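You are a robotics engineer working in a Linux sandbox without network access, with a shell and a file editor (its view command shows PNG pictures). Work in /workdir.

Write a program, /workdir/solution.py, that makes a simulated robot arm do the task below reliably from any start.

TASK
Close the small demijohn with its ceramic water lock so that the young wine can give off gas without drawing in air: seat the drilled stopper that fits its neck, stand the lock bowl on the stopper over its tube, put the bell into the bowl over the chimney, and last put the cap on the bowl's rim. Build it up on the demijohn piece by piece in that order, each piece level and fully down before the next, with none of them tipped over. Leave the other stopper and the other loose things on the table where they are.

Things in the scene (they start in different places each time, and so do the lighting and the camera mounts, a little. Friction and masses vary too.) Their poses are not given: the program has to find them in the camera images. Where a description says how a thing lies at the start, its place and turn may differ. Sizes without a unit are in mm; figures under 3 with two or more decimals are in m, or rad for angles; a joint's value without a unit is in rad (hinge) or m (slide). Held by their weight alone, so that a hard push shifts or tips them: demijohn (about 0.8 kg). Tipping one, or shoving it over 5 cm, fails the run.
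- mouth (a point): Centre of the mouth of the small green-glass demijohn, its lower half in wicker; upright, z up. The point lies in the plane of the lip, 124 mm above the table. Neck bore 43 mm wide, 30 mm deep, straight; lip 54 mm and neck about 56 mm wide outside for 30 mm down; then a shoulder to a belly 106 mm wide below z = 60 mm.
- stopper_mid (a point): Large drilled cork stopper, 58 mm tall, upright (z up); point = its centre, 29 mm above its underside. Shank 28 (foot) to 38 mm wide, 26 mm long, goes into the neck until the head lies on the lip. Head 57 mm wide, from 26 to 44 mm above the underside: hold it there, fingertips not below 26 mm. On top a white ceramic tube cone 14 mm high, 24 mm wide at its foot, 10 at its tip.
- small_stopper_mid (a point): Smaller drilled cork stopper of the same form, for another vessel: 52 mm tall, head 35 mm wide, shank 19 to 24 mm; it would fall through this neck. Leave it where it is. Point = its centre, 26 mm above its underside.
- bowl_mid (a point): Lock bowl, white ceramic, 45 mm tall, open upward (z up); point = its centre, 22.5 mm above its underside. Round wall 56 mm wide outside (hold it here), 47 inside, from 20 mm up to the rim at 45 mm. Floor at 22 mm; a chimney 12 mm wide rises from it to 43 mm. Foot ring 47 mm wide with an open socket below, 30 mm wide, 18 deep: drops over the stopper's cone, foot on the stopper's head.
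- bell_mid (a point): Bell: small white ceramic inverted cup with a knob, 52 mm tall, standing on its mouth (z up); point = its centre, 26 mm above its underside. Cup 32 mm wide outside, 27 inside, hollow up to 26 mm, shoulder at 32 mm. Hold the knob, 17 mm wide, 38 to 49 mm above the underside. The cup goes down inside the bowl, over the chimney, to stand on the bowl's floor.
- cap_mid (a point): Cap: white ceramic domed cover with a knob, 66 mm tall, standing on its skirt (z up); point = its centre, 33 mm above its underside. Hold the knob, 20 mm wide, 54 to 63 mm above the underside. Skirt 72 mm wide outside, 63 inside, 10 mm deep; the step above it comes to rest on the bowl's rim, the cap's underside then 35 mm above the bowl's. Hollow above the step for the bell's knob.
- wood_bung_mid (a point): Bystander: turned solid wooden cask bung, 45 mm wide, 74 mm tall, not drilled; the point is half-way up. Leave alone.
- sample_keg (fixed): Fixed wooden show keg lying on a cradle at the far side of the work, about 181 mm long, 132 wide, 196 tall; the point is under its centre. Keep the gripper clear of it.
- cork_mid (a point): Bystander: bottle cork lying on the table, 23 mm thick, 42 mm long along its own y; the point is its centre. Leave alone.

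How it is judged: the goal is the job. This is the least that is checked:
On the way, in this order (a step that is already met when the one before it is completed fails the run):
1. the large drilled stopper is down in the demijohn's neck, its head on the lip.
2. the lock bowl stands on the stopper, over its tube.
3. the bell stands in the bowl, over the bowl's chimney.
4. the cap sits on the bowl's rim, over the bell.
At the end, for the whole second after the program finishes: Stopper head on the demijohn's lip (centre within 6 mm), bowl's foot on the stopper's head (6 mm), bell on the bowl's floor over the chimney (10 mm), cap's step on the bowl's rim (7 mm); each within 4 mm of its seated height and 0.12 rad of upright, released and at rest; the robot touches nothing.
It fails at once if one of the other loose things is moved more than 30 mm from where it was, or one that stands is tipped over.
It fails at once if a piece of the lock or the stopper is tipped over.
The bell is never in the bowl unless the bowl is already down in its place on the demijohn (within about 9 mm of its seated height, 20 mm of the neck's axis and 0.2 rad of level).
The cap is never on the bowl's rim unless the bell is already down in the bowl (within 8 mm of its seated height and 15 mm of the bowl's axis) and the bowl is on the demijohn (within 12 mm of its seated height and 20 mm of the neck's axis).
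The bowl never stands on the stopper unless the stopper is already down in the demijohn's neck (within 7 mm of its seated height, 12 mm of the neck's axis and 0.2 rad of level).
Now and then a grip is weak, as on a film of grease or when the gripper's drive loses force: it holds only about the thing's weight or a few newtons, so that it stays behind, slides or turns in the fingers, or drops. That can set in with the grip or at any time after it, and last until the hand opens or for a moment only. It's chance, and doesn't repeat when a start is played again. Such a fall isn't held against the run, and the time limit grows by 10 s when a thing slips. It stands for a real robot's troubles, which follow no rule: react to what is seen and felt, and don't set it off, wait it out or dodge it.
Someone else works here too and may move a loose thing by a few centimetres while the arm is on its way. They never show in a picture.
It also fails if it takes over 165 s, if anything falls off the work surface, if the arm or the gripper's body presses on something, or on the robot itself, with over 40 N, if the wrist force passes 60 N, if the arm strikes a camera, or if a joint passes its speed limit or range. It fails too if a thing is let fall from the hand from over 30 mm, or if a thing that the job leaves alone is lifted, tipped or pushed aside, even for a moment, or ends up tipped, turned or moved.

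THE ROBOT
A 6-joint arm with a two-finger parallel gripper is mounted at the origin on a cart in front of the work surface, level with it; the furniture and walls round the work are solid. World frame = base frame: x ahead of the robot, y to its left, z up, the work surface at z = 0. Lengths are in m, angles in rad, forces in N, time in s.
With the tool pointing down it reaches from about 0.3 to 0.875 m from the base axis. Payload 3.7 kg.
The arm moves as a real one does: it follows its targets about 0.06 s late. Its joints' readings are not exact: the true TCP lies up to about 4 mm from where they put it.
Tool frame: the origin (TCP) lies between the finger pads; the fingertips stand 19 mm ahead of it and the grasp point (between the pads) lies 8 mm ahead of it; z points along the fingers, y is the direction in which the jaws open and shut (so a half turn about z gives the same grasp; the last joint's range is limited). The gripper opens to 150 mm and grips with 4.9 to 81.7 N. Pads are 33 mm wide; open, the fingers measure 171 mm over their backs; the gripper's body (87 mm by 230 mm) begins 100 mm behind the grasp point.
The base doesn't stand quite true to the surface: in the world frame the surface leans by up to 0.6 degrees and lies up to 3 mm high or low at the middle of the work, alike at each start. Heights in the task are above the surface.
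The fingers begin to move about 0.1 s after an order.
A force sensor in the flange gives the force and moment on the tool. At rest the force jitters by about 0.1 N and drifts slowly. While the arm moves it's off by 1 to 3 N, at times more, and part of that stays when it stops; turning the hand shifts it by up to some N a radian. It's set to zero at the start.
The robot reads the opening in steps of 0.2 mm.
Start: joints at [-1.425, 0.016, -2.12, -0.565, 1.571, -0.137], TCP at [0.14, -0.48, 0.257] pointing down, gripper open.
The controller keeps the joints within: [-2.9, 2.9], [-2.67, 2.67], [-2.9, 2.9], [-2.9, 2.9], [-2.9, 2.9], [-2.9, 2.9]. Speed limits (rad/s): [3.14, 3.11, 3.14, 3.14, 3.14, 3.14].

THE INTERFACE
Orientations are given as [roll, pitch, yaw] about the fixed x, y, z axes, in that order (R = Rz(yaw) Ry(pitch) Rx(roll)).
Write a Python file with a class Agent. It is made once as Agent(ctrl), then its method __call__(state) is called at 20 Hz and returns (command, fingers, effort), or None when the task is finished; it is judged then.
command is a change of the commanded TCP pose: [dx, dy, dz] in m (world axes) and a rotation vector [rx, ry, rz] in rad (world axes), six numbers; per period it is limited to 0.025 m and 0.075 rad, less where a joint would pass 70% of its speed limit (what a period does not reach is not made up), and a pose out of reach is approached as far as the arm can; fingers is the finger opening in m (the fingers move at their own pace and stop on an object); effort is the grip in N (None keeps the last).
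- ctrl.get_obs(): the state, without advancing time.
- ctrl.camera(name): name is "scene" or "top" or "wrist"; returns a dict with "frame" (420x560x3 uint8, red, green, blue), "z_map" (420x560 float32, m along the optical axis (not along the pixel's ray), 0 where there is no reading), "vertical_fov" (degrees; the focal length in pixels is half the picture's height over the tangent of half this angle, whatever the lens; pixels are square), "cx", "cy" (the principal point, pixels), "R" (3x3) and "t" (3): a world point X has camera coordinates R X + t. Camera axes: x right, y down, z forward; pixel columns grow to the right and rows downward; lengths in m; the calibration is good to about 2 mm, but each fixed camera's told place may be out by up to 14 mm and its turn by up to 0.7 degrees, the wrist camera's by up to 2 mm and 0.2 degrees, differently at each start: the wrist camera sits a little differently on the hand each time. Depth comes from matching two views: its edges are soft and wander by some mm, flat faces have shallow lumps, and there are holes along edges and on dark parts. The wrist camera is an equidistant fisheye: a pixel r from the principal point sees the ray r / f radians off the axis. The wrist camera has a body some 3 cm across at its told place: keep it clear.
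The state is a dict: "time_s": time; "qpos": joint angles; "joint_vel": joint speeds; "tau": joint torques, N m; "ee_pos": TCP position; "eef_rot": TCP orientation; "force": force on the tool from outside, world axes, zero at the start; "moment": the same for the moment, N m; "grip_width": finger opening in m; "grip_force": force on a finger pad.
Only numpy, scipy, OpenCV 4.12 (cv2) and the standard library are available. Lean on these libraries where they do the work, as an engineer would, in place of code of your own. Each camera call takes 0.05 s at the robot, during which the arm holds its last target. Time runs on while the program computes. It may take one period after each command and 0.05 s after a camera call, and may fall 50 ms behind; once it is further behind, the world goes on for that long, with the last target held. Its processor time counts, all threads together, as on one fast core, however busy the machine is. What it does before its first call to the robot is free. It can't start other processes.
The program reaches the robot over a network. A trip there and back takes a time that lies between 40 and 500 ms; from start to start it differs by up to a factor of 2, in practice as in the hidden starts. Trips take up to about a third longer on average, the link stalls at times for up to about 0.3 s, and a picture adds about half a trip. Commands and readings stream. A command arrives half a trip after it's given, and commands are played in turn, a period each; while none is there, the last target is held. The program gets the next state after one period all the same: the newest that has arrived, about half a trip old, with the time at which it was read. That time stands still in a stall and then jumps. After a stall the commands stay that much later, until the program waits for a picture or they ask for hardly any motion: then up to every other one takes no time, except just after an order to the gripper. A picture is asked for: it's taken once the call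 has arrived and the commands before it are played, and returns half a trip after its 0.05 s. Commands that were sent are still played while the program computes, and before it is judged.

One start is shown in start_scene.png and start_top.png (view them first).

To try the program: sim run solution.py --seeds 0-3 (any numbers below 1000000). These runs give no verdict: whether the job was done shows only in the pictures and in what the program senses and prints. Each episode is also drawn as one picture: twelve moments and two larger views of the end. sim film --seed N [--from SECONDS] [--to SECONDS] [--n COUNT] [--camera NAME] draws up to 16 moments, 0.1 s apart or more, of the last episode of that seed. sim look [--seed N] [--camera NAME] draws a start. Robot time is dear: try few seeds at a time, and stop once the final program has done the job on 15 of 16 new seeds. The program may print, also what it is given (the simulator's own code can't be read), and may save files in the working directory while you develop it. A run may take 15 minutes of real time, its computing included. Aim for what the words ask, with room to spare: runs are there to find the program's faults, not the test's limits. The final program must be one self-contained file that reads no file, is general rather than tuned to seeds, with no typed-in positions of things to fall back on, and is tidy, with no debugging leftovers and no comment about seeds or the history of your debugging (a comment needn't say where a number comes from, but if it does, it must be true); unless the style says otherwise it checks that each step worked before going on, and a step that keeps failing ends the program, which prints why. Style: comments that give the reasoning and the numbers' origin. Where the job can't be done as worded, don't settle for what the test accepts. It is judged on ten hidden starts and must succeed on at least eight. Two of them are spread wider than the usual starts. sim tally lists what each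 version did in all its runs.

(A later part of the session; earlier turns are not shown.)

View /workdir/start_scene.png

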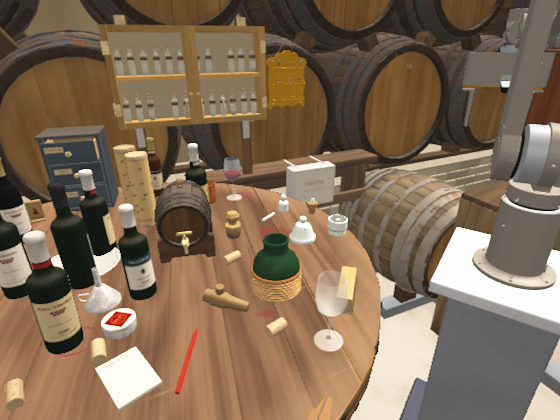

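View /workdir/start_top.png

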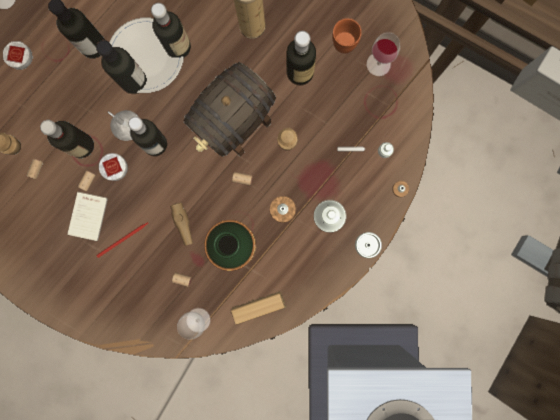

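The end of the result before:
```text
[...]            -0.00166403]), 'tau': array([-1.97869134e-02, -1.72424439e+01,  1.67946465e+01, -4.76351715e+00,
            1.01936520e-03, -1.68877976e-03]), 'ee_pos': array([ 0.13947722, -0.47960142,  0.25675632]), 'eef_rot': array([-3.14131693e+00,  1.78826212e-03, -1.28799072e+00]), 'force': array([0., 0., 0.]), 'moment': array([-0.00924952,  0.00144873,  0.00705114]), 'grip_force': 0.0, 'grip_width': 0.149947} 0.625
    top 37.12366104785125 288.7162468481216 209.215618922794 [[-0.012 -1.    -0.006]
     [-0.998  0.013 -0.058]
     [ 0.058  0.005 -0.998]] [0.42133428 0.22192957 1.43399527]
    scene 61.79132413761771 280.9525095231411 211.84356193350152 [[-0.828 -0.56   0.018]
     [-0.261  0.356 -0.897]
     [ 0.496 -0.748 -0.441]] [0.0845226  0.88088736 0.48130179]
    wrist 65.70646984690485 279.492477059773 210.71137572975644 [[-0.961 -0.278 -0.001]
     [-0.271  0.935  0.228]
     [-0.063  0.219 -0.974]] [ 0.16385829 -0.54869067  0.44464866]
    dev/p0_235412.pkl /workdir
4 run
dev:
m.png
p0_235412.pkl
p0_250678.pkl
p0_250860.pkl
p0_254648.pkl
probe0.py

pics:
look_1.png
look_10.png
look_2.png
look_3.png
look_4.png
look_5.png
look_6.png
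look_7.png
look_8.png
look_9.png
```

```bash
cd /workdir; cd dev; mv p0_250860.pkl s0.pkl; mv p0_250678.pkl s1.pkl; mv p0_254648.pkl s2.pkl; mv p0_235412.pkl s3.pkl
cat > u.py <<'E'
import numpy as np, cv2, pickle
from scipy.spatial.transform import Rotation as Rot
def cloud(c,fish=False):
    h,w=c['z_map'].shape; f=h/2/np.tan(np.radians(c['vertical_fov'])/2)
    u,v=np.meshgrid(np.arange(w),np.arange(h)); x=(u-c['cx'])/f; y=(v-c['cy'])/f
    if fish:
        r=np.hypot(x,y)+1e-9; k=np.tan(r)/r; x=x*k;y=y*k
    z=c['z_map']; P=np.stack([x*z,y*z,z],-1)
    return (P-c['t'])@np.array(c['R']), z>0
def col(h,lo,hi,ok):
    im=cv2.applyColorMap(np.uint8(np.clip((h-lo)/(hi-lo),0,1)*255),cv2.COLORMAP_TURBO); im[~ok]=0; return im
E
python3 -c "
from u import *
d=pickle.load(open('s0.pkl','rb'))
st=d['st'];R=Rot.from_euler('xyz',st['eef_rot']).as_matrix();c=d['wrist']
print(R.T@(-c['R'].T@c['t']-st['ee_pos']), (c['R']@R).round(3))
P,ok=cloud(d['top'])
sl=np.s_[60:330,170:440]
a=cv2.resize(d['top']['frame'][sl][...,::-1],None,fx=3,fy=3,interpolation=0);b=cv2.resize(col(P[...,2],-.02,.13,ok)[sl],None,fx=3,fy=3,interpolation=0)
P2,ok2=cloud(d['scene']);P3,ok3=cloud(d['wrist'],1)
lo=np.hstack([col(P2[...,2],-.02,.3,ok2),col(c['z_map'],0,.5,ok3),col(P[...,2],-.02,.3,ok)[:,:500]])
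cv2.imwrite('m.png',np.vstack([np.hstack([a,b]),lo]))
print(c['z_map'][ok3].min(), np.std((d['top']['z_map']-d['top2']['z_map'])[250:280,200:260]),np.std(P[250:280,200:260,2]))
"
```

View /workdir/dev/m.png

```text
[ 0.07280778 -0.00419746 -0.18800259] [[-0.001  1.     0.001]
 [-0.974 -0.001 -0.226]
 [-0.226 -0.001  0.974]]
0.05000017 0.13561045 0.10407294622229983
```

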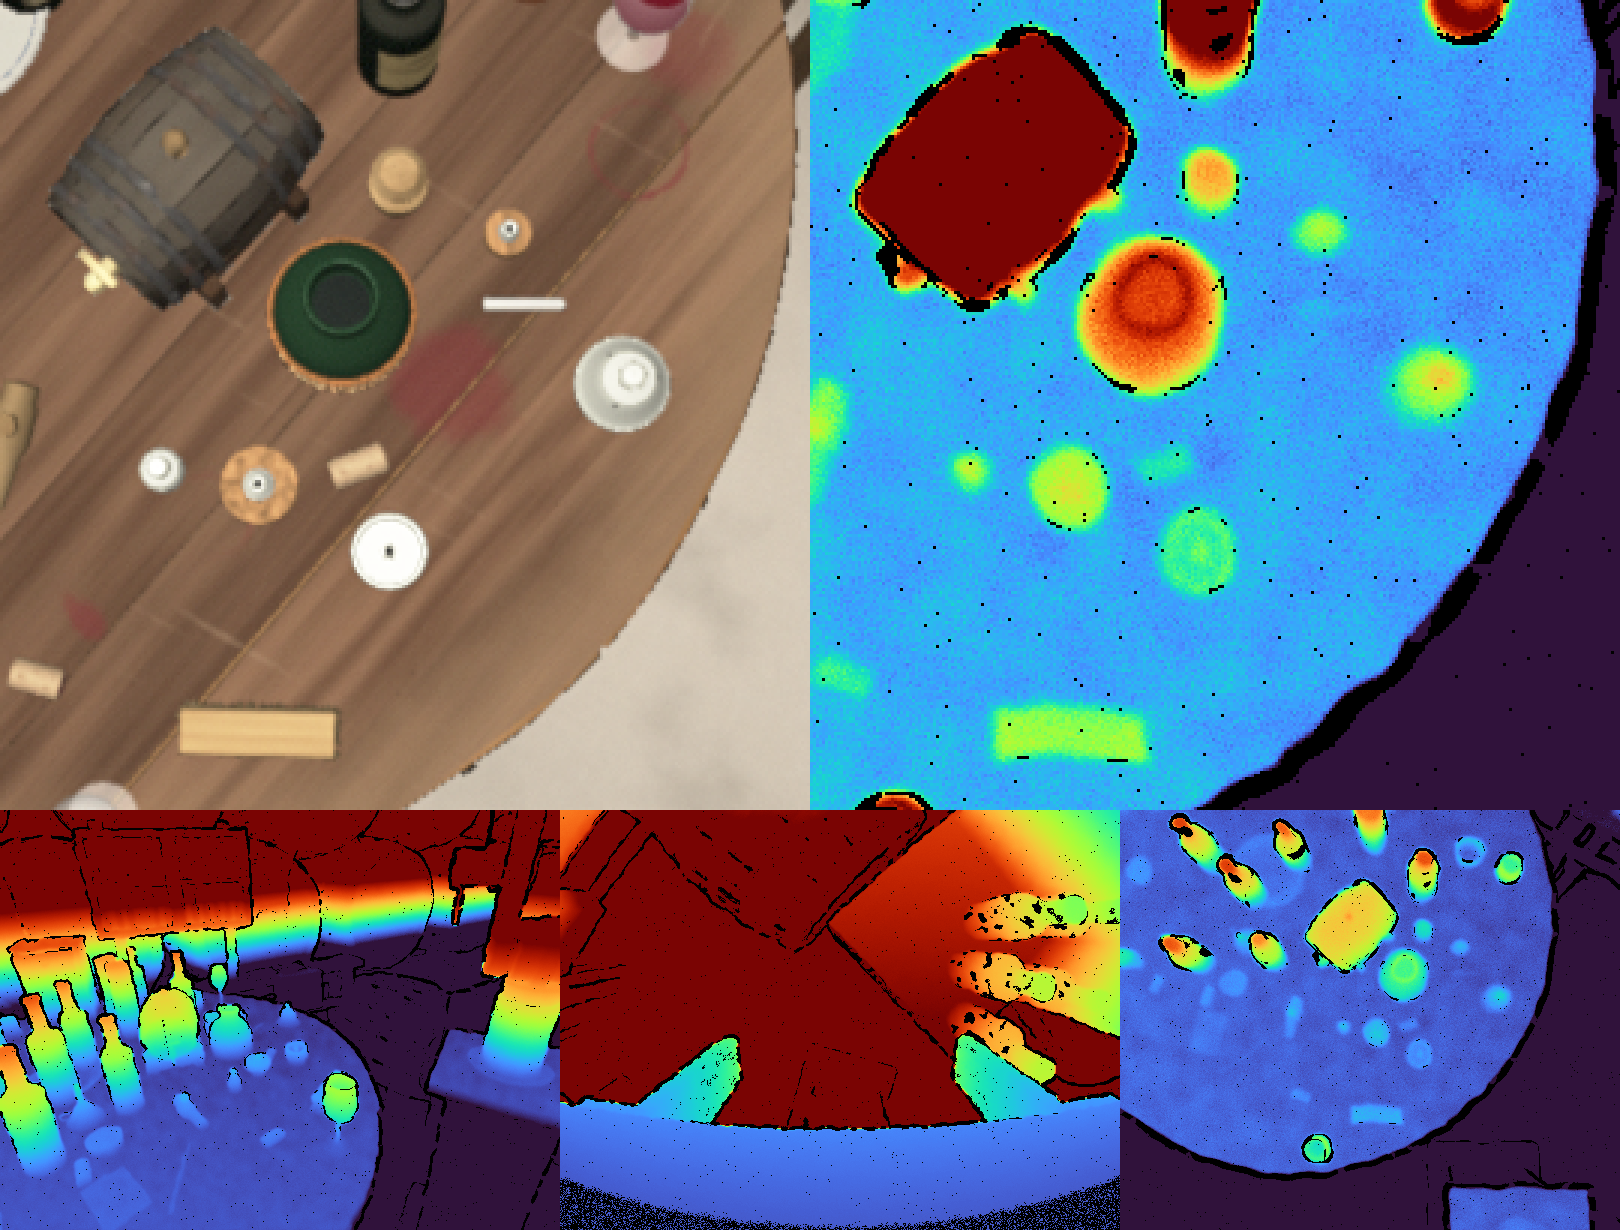

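```bash
cd /workdir/dev; python3 -c "
from u import *
d=pickle.load(open('s0.pkl','rb'))
P,ok=cloud(d['top'])
for n,(u,v) in dict(dj=(283,159),st=(256,221),bowl=(299,243),bell=(223,216),cap=(380,185),bottle=(304,47),glass=(388,55),g2=(202,335),keg=(228,107),tab=(320,200),tab2=(150,280),tab3=(330,100)).items(): print(n,P[v,u].round(3))
"
cat > probe1.py <<'E'
import numpy as np, pickle
from scipy.spatial.transform import Rotation as Rot
class Agent:
    def __init__(s, ctrl): s.c=ctrl; s.g=None
    def __call__(s, st):
        s.st=st
        if s.g is None:
            s.p=st['ee_pos'].copy(); s.R=Rot.from_euler('xyz',st['eef_rot']); s.g=s.run()
        return next(s.g,None)
    def move(s,p,yaw):
        R=Rot.from_euler('xyz',[np.pi,0,yaw]); d=np.r_[np.array(p)-s.p,(R*s.R.inv()).as_rotvec()]
        n=int(max(np.linalg.norm(d[:3])/.2,np.linalg.norm(d[3:])/.7,.5)*20)
        t=np.linspace(0,1,n+1)
        for k in np.diff(t*t*(3-2*t)): yield d*k,.09,10
        s.p=np.array(p); s.R=R
        for i in range(7): yield np.zeros(6),.09,10
        print(round(s.st['time_s'],2),((s.st['ee_pos']-s.p)*1e3).round(2),s.st['force'].round(2),s.st['qpos'].round(2))
    def run(s):
        c=s.c.camera('top'); out={}
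        f=210/np.tan(np.radians(c['vertical_fov'])/2)
        yield from s.move([.2,-.42,.35],-1.1)
        yield from s.move([.42,-.1,.35],-.3)
        yield from s.move([.47,.2,.35],0)
        out['survey']=(s.c.camera('wrist'),s.st); out['top']=(s.c.camera('top'),s.st)
        for n,(u,v,z,yaw) in dict(dj=(283,159,.2,-1.0),st=(256,221,.17,0),bell=(223,216,.17,0),bowl=(299,243,.17,0),cap=(380,185,.17,0)).items():
            Z=np.median(c['z_map'][v-1:v+2,u-1:u+2]); P=c['R'].T@(np.array([(u-c['cx'])/f*Z,(v-c['cy'])/f*Z,Z])-c['t'])
            for k,o in enumerate((.07,0)):
                yield from s.move([P[0]-o*np.cos(yaw),P[1]-o*np.sin(yaw),z],yaw)
                out[n+str(k)]=(s.c.camera('wrist'),s.st)
        yield from s.move([P[0],P[1],.11],0); out['cap2']=(s.c.camera('wrist'),s.st)
        yield from s.move([P[0]-.07,P[1]-.16,.06],0); out['cap3']=(s.c.camera('wrist'),s.st)
        pickle.dump(out,open('dev/w0.pkl','wb'))
E
sed -i 's/yield from s.move(\[P\[0\]-.07,P\[1\]-.16,.06\],0);/yield from s.move([P[0]-.07,P[1]-.18,.11],0); yield from s.move([P[0]-.07,P[1]-.18,.05],0);/' probe1.py
cd ..; sim run dev/probe1.py --seeds 0; cd dev; python3 -c "
from u import *
d=pickle.load(open('w0.pkl','rb'))
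ims=[]
for k in ['survey','dj0','st1','bowl0','cap2','cap3','top','bell1']:
    c=d[k][0];P,ok=cloud(c,k!='top'); ims.append(np.hstack([c['frame'][:330,:,::-1],col(P[...,2],-.01,.13,ok)[:330]]))
cv2.imwrite('m.png',np.vstack([np.hstack(ims[i:i+2]) for i in range(0,8,2)]))"
```

View /workdir/dev/m.png

```text
dj [0.627 0.26  0.105]
st [0.498 0.319 0.07 ]
bowl [0.451 0.227 0.042]
bell [0.51  0.392 0.057]
cap [0.575 0.052 0.071]
bottle [0.821 0.218 0.244]
glass [0.851 0.035 0.103]
g2 [0.259 0.431 0.09 ]
keg [0.715 0.366 0.207]
tab [0.548 0.179 0.017]
tab2 [0.371 0.558 0.017]
tab3 [0.777 0.154 0.012]
seed 0: ran (23.39 s)
  peaks (forces smoothed over 0.04 s; joint_speed as a share of its limit): {'wrist_N': 2.58, 'joint_speed': 0.38}
  printed:
    1.08 [ 0.34 -0.21  0.94] [-1.9   0.3  -0.22] [-1.27 -0.17 -1.98 -0.24  1.57 -0.17]
    3.33 [-0.24 -0.21  0.63] [-8.6  -2.85 -0.37] [-0.39 -0.26 -2.04 -0.21  1.57 -0.09]
    5.19 [ 0.15 -0.44  0.45] [-10.5   -5.47  -0.27] [ 0.27 -0.06 -1.88 -0.25  1.57  0.27]
    7.29 [ 0.09 -0.99  0.46] [-3.07  0.44 -0.33] [ 0.39  0.46 -1.72 -0.61  1.57  1.39]
    8.32 [ 0.59 -0.8   0.74] [-3.04 -0.48  0.27] [ 0.29  0.48 -1.69 -0.6   1.57  1.29]
    10.25 [-0.55 -0.26  0.67] [-10.14  -4.65   0.07] [ 0.51  0.25 -2.18 -0.87  1.57  0.51]
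    11.31 [ 0.22 -1.01  0.28] [-10.64  -4.95  -0.5 ] [ 0.45  0.36 -2.01 -0.8   1.57  0.45]
    12.34 [-0.17 -0.63  1.15] [-10.18  -4.5   -0.05] [ 0.61  0.36 -2.02 -0.81  1.57  0.61]
    13.38 [ 0.38 -1.18  0.05] [-10.33  -4.75  -0.27] [ 0.55  0.46 -1.85 -0.74  1.57  0.55]
    14.91 [ 0.14 -0.4   0.8 ] [-10.12  -4.67  -0.42] [ 0.38  0.07 -2.43 -0.93  1.57  0.38]
    15.93 [ 0.14 -0.83  0.43] [-10.1  -4.2  -0.1] [ 0.33  0.2  -2.26 -0.89  1.57  0.33]
    17.38 [-0.08 -0.53  0.99] [-10.08  -4.93  -0.45] [-0.03  0.2  -2.26 -0.89  1.57 -0.03]
    18.38 [-0.25 -0.29  0.  ] [-10.36  -4.93   0.03] [-0.03  0.34 -2.05 -0.82  1.57 -0.03]
    19.52 [-0.13 -0.33  0.9 ] [-9.82 -4.96 -0.08] [-0.03  0.47 -2.12 -1.02  1.57 -0.03]
    20.99 [-0.05 -0.57  1.08] [-10.23  -4.66  -0.13] [-0.38  0.38 -2.29 -1.1   1.57 -0.38]
    21.85 [ 0.25 -0.3   1.01] [-9.56 -4.6   0.46] [-0.38  0.57 -2.33 -1.33  1.57 -0.38]
seed 0 drawn, picture: /workdir/pics/film_5_0.png
1 run
```

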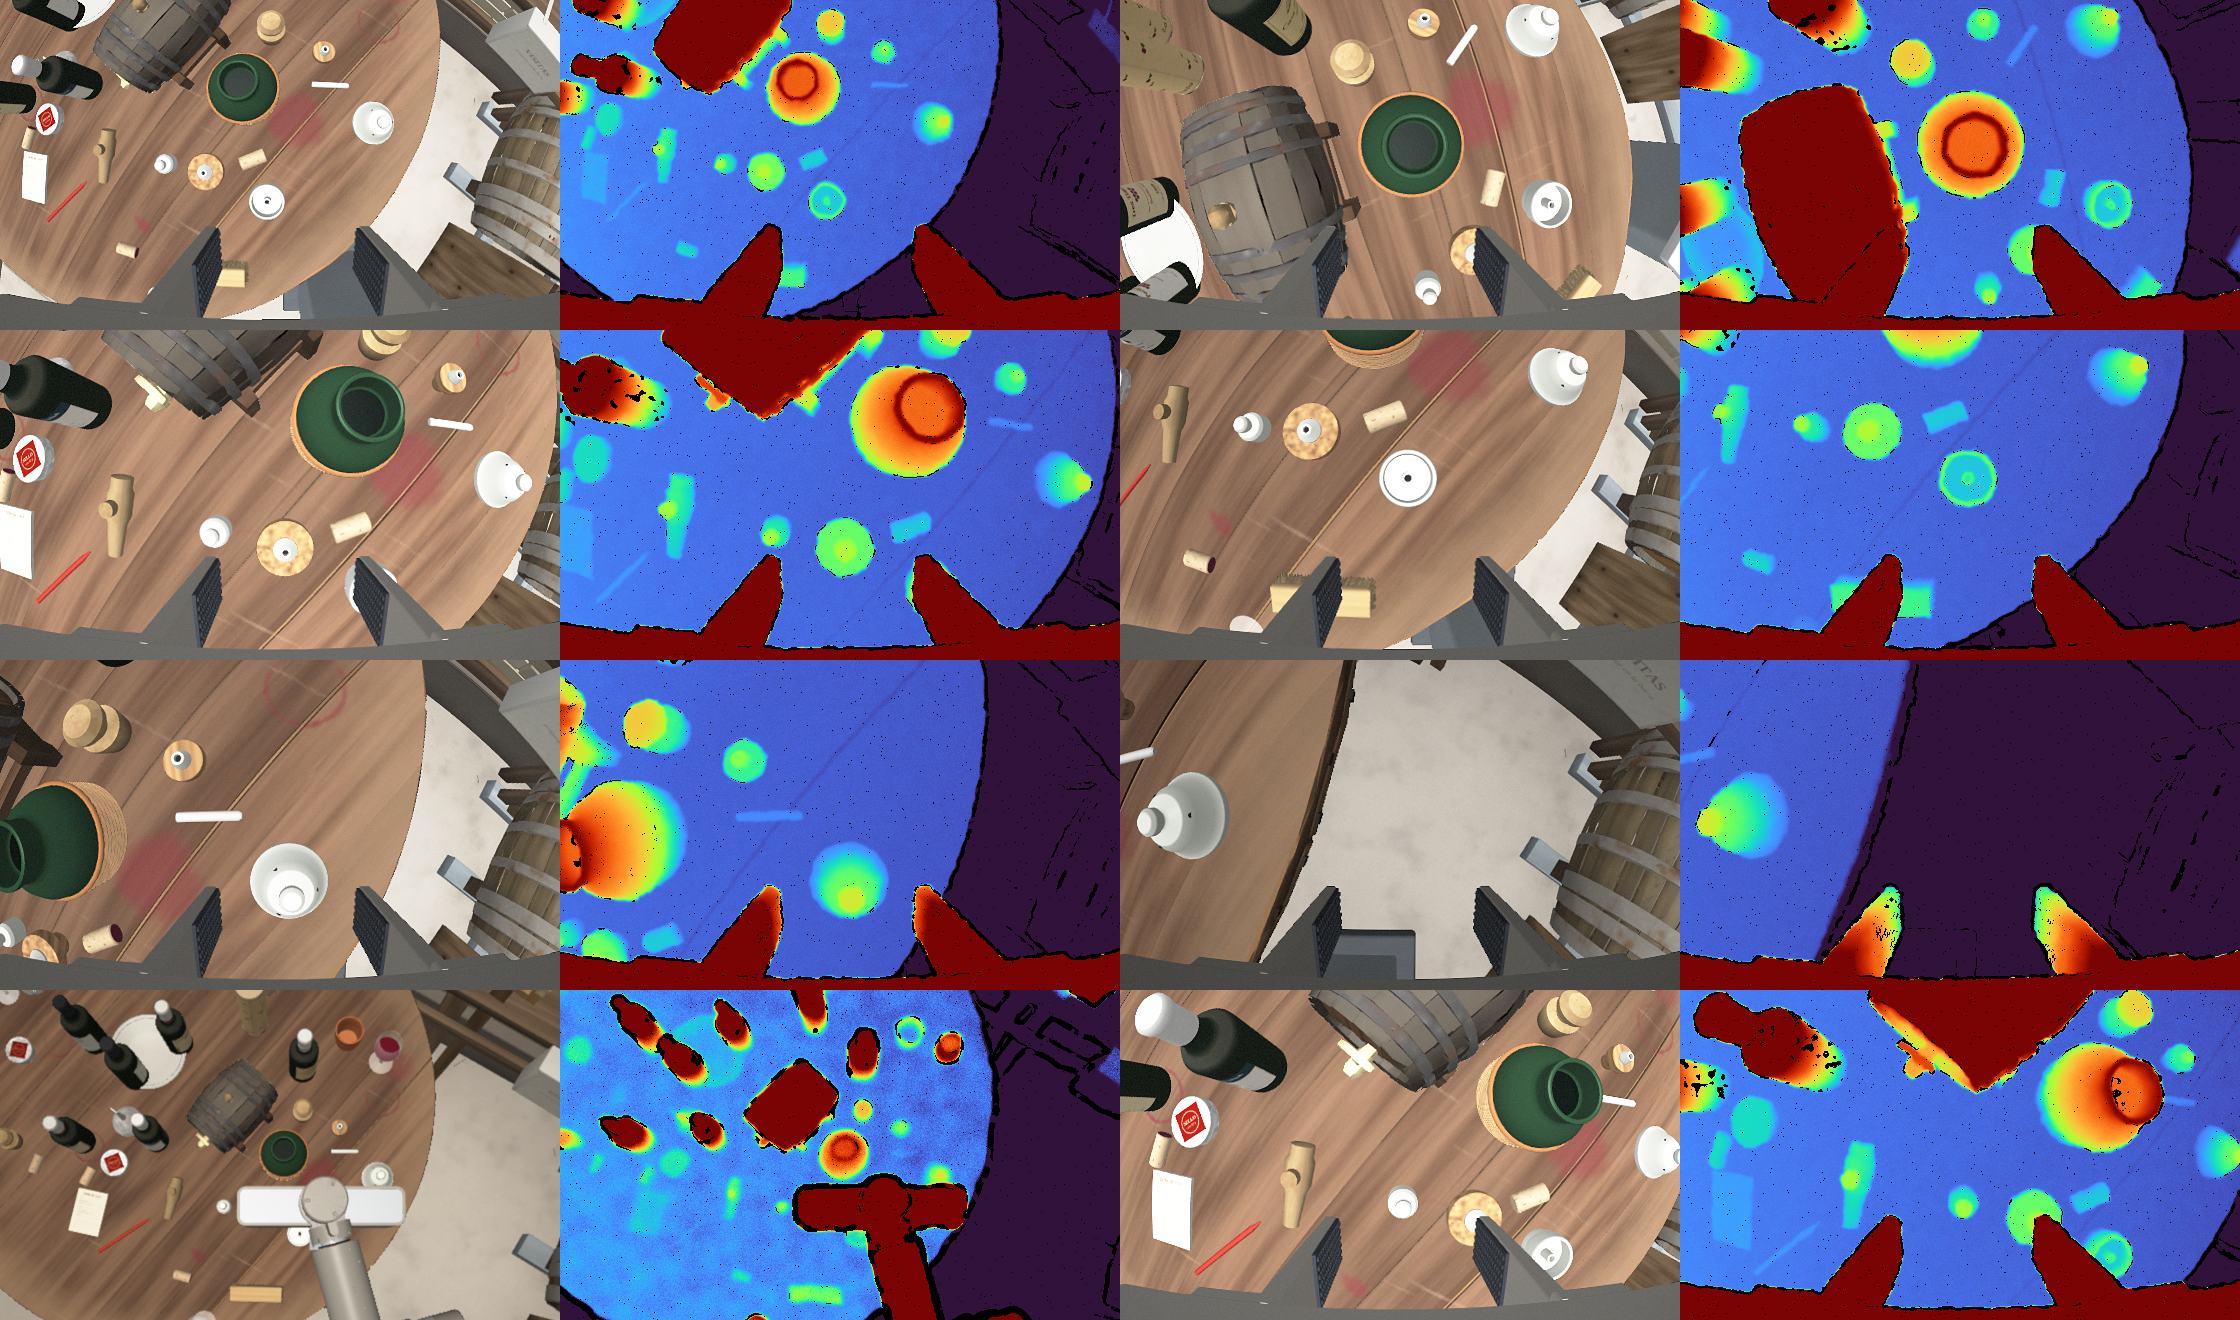

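```bash
cd /workdir/dev; cat > a.py <<'E'
from u import *
d=pickle.load(open('w0.pkl','rb'))
def plane(P,ok):
    Q=P[ok&(abs(P[...,2])<.02)][::7]; A=np.c_[Q[:,:2]-[.55,.2],np.ones(len(Q))]; m=np.ones(len(Q),bool)
    for t in (.008,.004,.002,.002): k=np.linalg.lstsq(A[m],Q[m,2],rcond=None)[0]; m=abs(A@k-Q[:,2])<t
    return k,np.std((A@k-Q[:,2])[m])
for k in d:
    if k!='top':
        c,st=d[k];R=Rot.from_euler('xyz',st['eef_rot']).as_matrix()
        p,s=plane(*cloud(d[k][0],1)); print(k,p.round(4),round(s,4),(R.T@(-c['R'].T@c['t']-st['ee_pos'])).round(4))
rows=[];crops=[]
for k,(u,v),rad in [('dj0',(293,145),.06),('st0',(285,150),.035),('bowl0',(288,148),.035),('bell0',(283,145),.022),('cap2',(289,220),.042),('cap0',(288,150),.042)]:
    P,ok=cloud(d[k][0],1);p,_=plane(P,ok);P[...,2]-=(P[...,:2]-[.55,.2])@p[:2]+p[2]
    c=np.median(P[v-2:v+3,u-2:u+3,:2].reshape(-1,2),0)
    for i in range(8):
        m=ok&(np.linalg.norm(P[...,:2]-c,axis=-1)<rad)&(P[...,2]>.012)&(P[...,2]<(.13 if k=='dj0' else .07));c=P[m][:,:2].mean(0)
    if k[:3]=='cap': c=P[m&(P[...,2]>.058)][:,:2].mean(0)
    m=ok&(np.linalg.norm(P[...,:2]-c,axis=-1)<.06);Q=P[m];print(k,c)
    im=np.full((700,320,3),255,np.uint8)
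    for g in range(0,140,10): cv2.line(im,(0,680-g*5),(320,680-g*5),(200,200,200));cv2.line(im,(g*5,0),(g*5,700),(200,200,200))
    for q in Q: cv2.circle(im,(int(np.linalg.norm(q[:2]-c)*5000),int(680-q[2]*5000)),1,(200,0,0),-1)
    rows.append(im)
for k,(u,v) in [('dj0',(293,145)),('st1',(285,218)),('bowl0',(288,148)),('bowl0',(150,100)),('cap2',(289,220)),('cap3',(62,155))]:
    crops.append(cv2.resize(d[k][0]['frame'][v-55:v+55,u-55:u+55,::-1],(320,320),interpolation=cv2.INTER_CUBIC))
c,st=d['survey'];P,ok=cloud(c,1);R=Rot.from_euler('xyz',st['eef_rot']).as_matrix();T=(P[ok]-st['ee_pos'])@R;T=T[T[:,2]<.04]
im=np.full((400,1920,3),255,np.uint8)
for g in range(0,1920,20): cv2.line(im,(0,g),(1920,g),(220,220,220));cv2.line(im,(g,0),(g,700),(220,220,220))
for q in T:
    cv2.circle(im,(int(400+q[1]*2000),int(300+q[2]*2000)),0,(0,0,0));cv2.circle(im,(int(1200+q[0]*2000),int(300+q[2]*2000)),0,(0,0,0))
for z in np.arange(-.1,.03,.01):
    q=T[(abs(T[:,2]-z)<.004)]
    if len(q)>3: print(round(z,2),np.percentile(abs(q[:,1]),[2,99]).round(4),np.percentile(q[:,0],[1,99]).round(4))
cv2.imwrite('m.png',np.vstack([np.hstack(rows),np.hstack(crops),im]))
E
python3 a.py
```

View /workdir/dev/m.png

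View /workdir/pics/film_5_0.png

```text
survey [0.0005 0.013  0.0071] 0.0009 [ 0.0728 -0.0041 -0.1881]
dj0 [0.0033 0.0117 0.0057] 0.0008 [ 0.0726 -0.0042 -0.1882]
dj1 [0.0035 0.0116 0.0058] 0.0008 [ 0.0724 -0.0043 -0.188 ]
st0 [-0.0001  0.0133  0.0052] 0.0008 [ 0.0731 -0.0041 -0.1883]
st1 [-0.      0.0133  0.0053] 0.0008 [ 0.0726 -0.0044 -0.1884]
bell0 [-0.0001  0.0137  0.0048] 0.0008 [ 0.0732 -0.0039 -0.1879]
bell1 [-0.0001  0.0138  0.0049] 0.0008 [ 0.0725 -0.0045 -0.1885]
bowl0 [0.0001 0.0125 0.0056] 0.0008 [ 0.0729 -0.0042 -0.1878]
bowl1 [0.0002 0.0125 0.0057] 0.0008 [ 0.0727 -0.0043 -0.1883]
cap0 [0.0003 0.0108 0.0064] 0.0008 [ 0.0728 -0.0046 -0.1879]
cap1 [0.0002 0.0112 0.0066] 0.0008 [ 0.0727 -0.0042 -0.1886]
cap2 [0.0001 0.0109 0.0061] 0.0008 [ 0.0729 -0.0042 -0.1883]
cap3 [0.0009 0.0102 0.0063] 0.0007 [ 0.0728 -0.0042 -0.1884]
dj0 [0.62037515 0.25928352]
st0 [0.49133223 0.31840989]
bowl0 [0.4428909  0.22295626]
bell0 [0.50374724 0.3914302 ]
cap2 [0.57279696 0.0475026 ]
cap0 [0.57053855 0.04725975]
-0.1 [0.0134 0.0996] [0.0155 0.0203]
-0.09 [0.0238 0.1186] [0.0088 0.0173]
-0.08 [0.0438 0.1082] [0.0038 0.0159]
-0.07 [0.0445 0.1209] [-0.0021  0.0158]
-0.06 [0.0456 0.0819] [-0.0072  0.0159]
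-0.05 [0.0437 0.0617] [-0.0132  0.0158]
-0.04 [0.0433 0.0687] [-0.0175  0.0161]
-0.03 [0.0433 0.0655] [-0.0199  0.0157]
-0.02 [0.0433 0.0725] [-0.0208  0.0161]
-0.01 [0.0433 0.0624] [-0.0187  0.016 ]
-0.0 [0.0433 0.0712] [-0.0269  0.016 ]
0.01 [0.0439 0.0923] [-0.0335  0.0159]
0.02 [0.0439 0.154 ] [-0.0588  0.0141]
```

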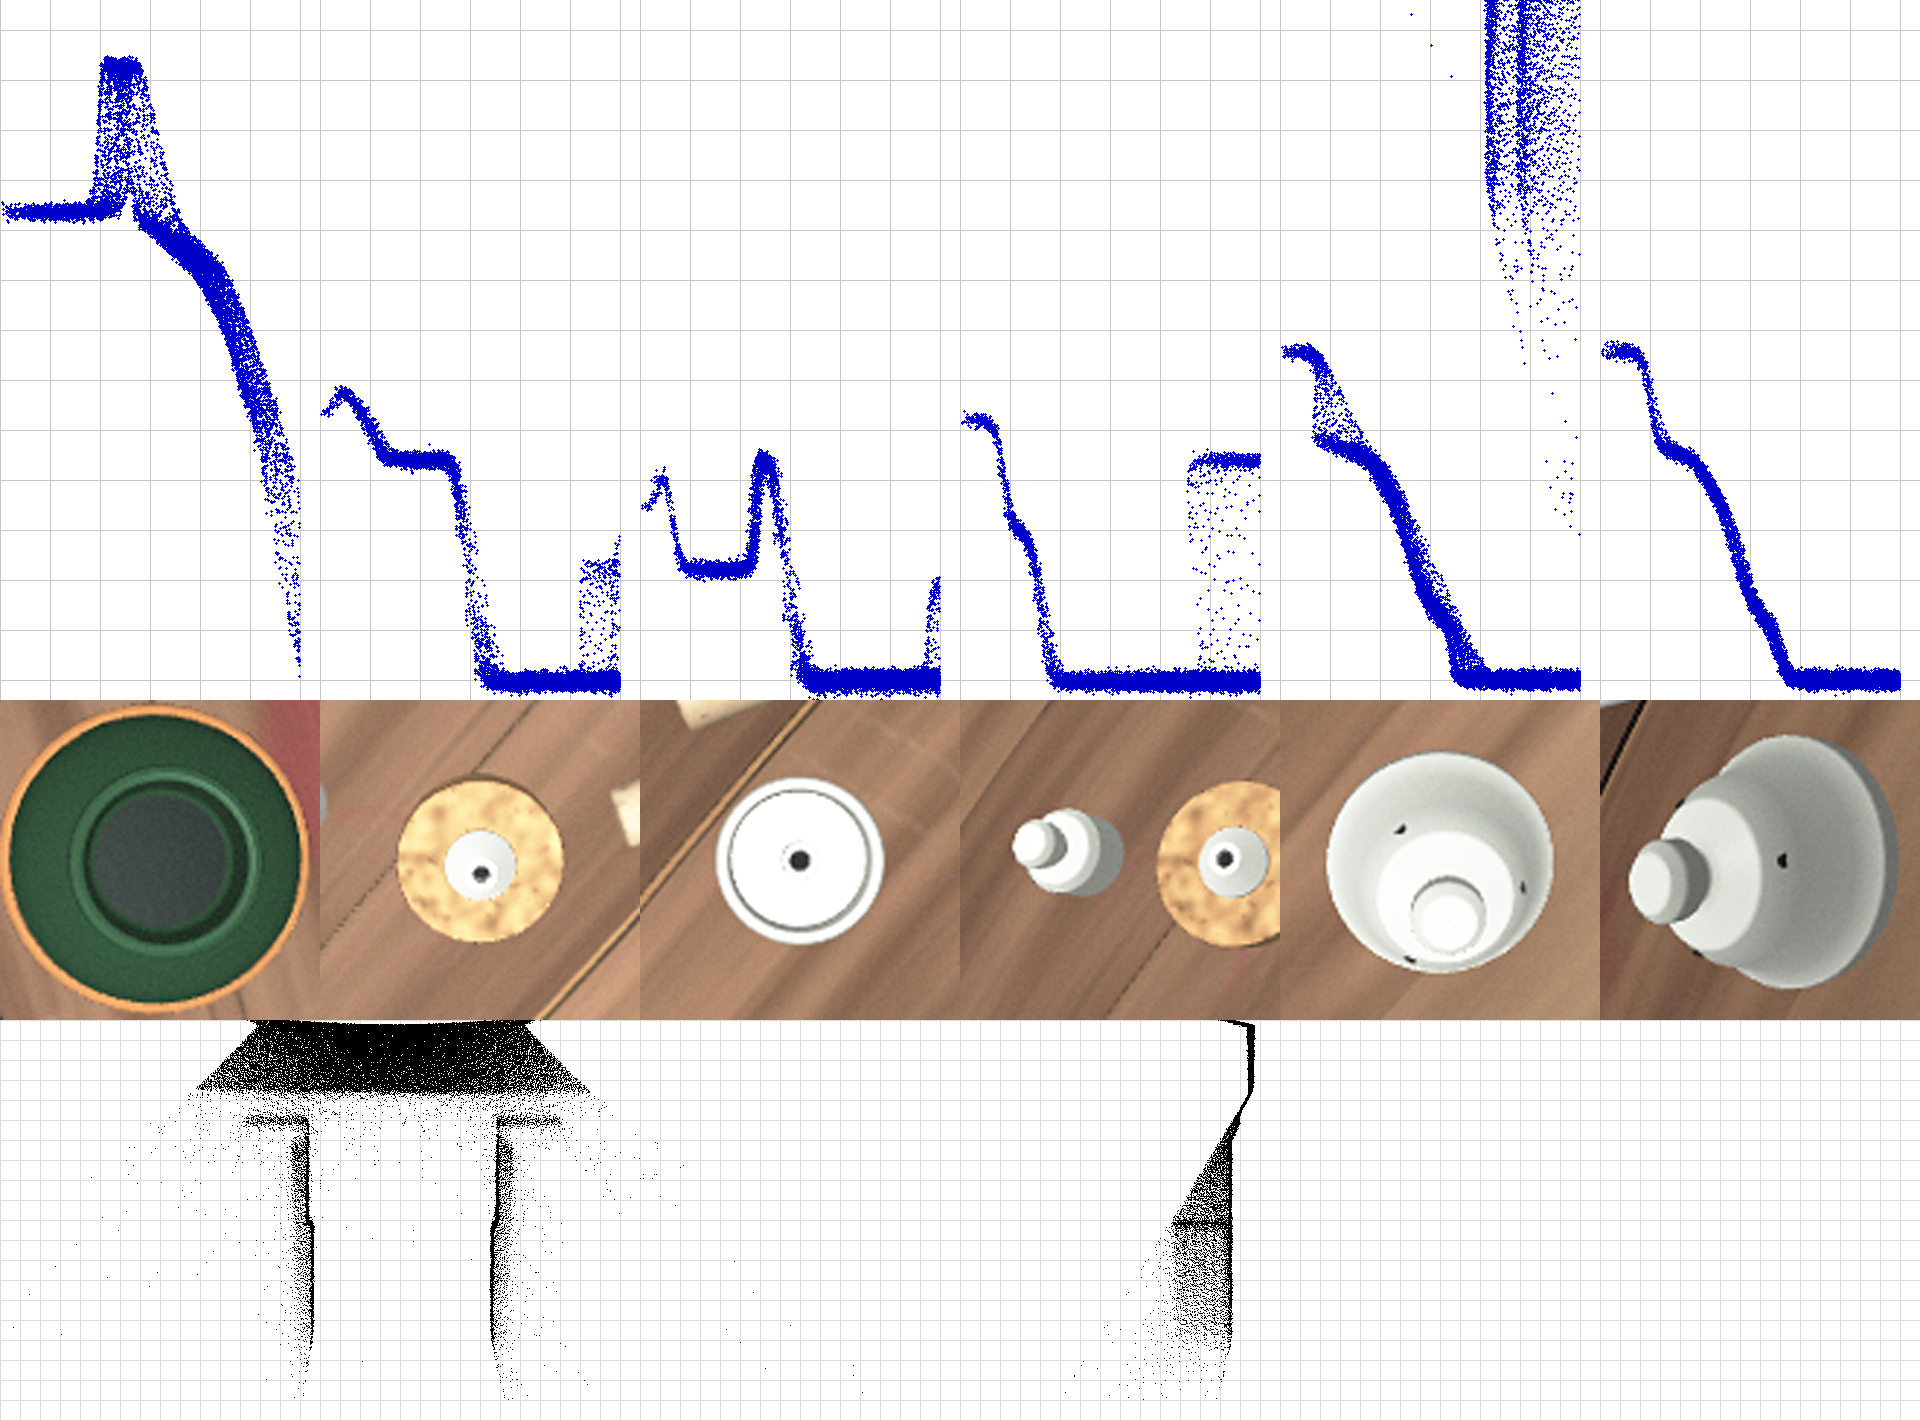

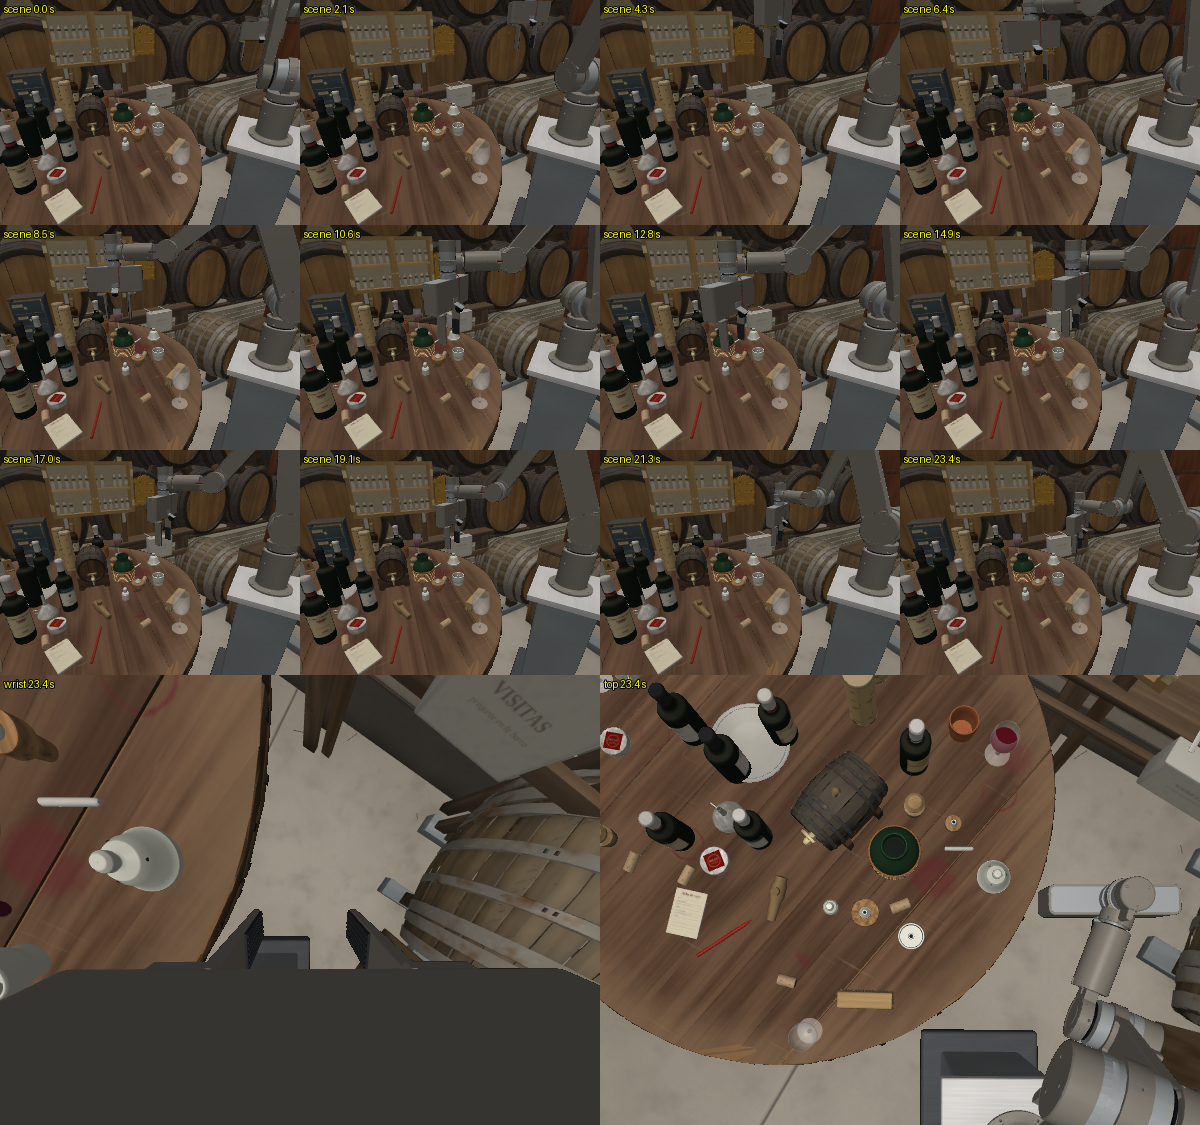

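```bash
cd /workdir/dev; cat > b.py <<'E'
from u import *
exec(open('a.py').read().split('for k in d:')[0])
def good(c):
    z=c['z_map'];zz=cv2.medianBlur(z,3);g=np.hypot(cv2.Sobel(zz,-1,1,0),cv2.Sobel(zz,-1,0,1))/8
    return (z>0)&(g<2.5*z/325)
rows=[]
for c0,ks,top in [((.6204,.2593),['st1','bell1','cap2','st0'],.119),((.5705,.0473),['cap0','cap2','cap3','bowl1'],.06),((.5037,.3914),['bell0','bell1','st0','bowl0'],.046),((.4913,.3184),['st0','bell0','st1','bowl0'],.05)]:
  im=np.full((1050,480,3),255,np.uint8)
  for g in range(0,140,10): cv2.line(im,(0,1040-g*8),(480,1040-g*8),(200,200,200));cv2.line(im,(g*8,0),(g*8,1050),(200,200,200));cv2.putText(im,str(g),(440,1040-g*8),0,.5,(0,0,0))
  for k,cl in zip(ks,[(200,0,0),(0,150,0),(0,0,220),(0,0,0)]):
    P,ok=cloud(d[k][0],1);p,_=plane(P,ok);P[...,2]-=(P[...,:2]-[.55,.2])@p[:2]+p[2];ok=good(d[k][0]);c=np.array(c0)
    m=ok&(np.linalg.norm(P[...,:2]-c,axis=-1)<.06)
    for q in P[m]: cv2.circle(im,(int(np.linalg.norm(q[:2]-c)*8000),int(1040-q[2]*8000)),1,cl,-1)
  rows.append(im)
cv2.imwrite('m.png',np.hstack(rows))
E
python3 b.py
```

View /workdir/dev/m.png

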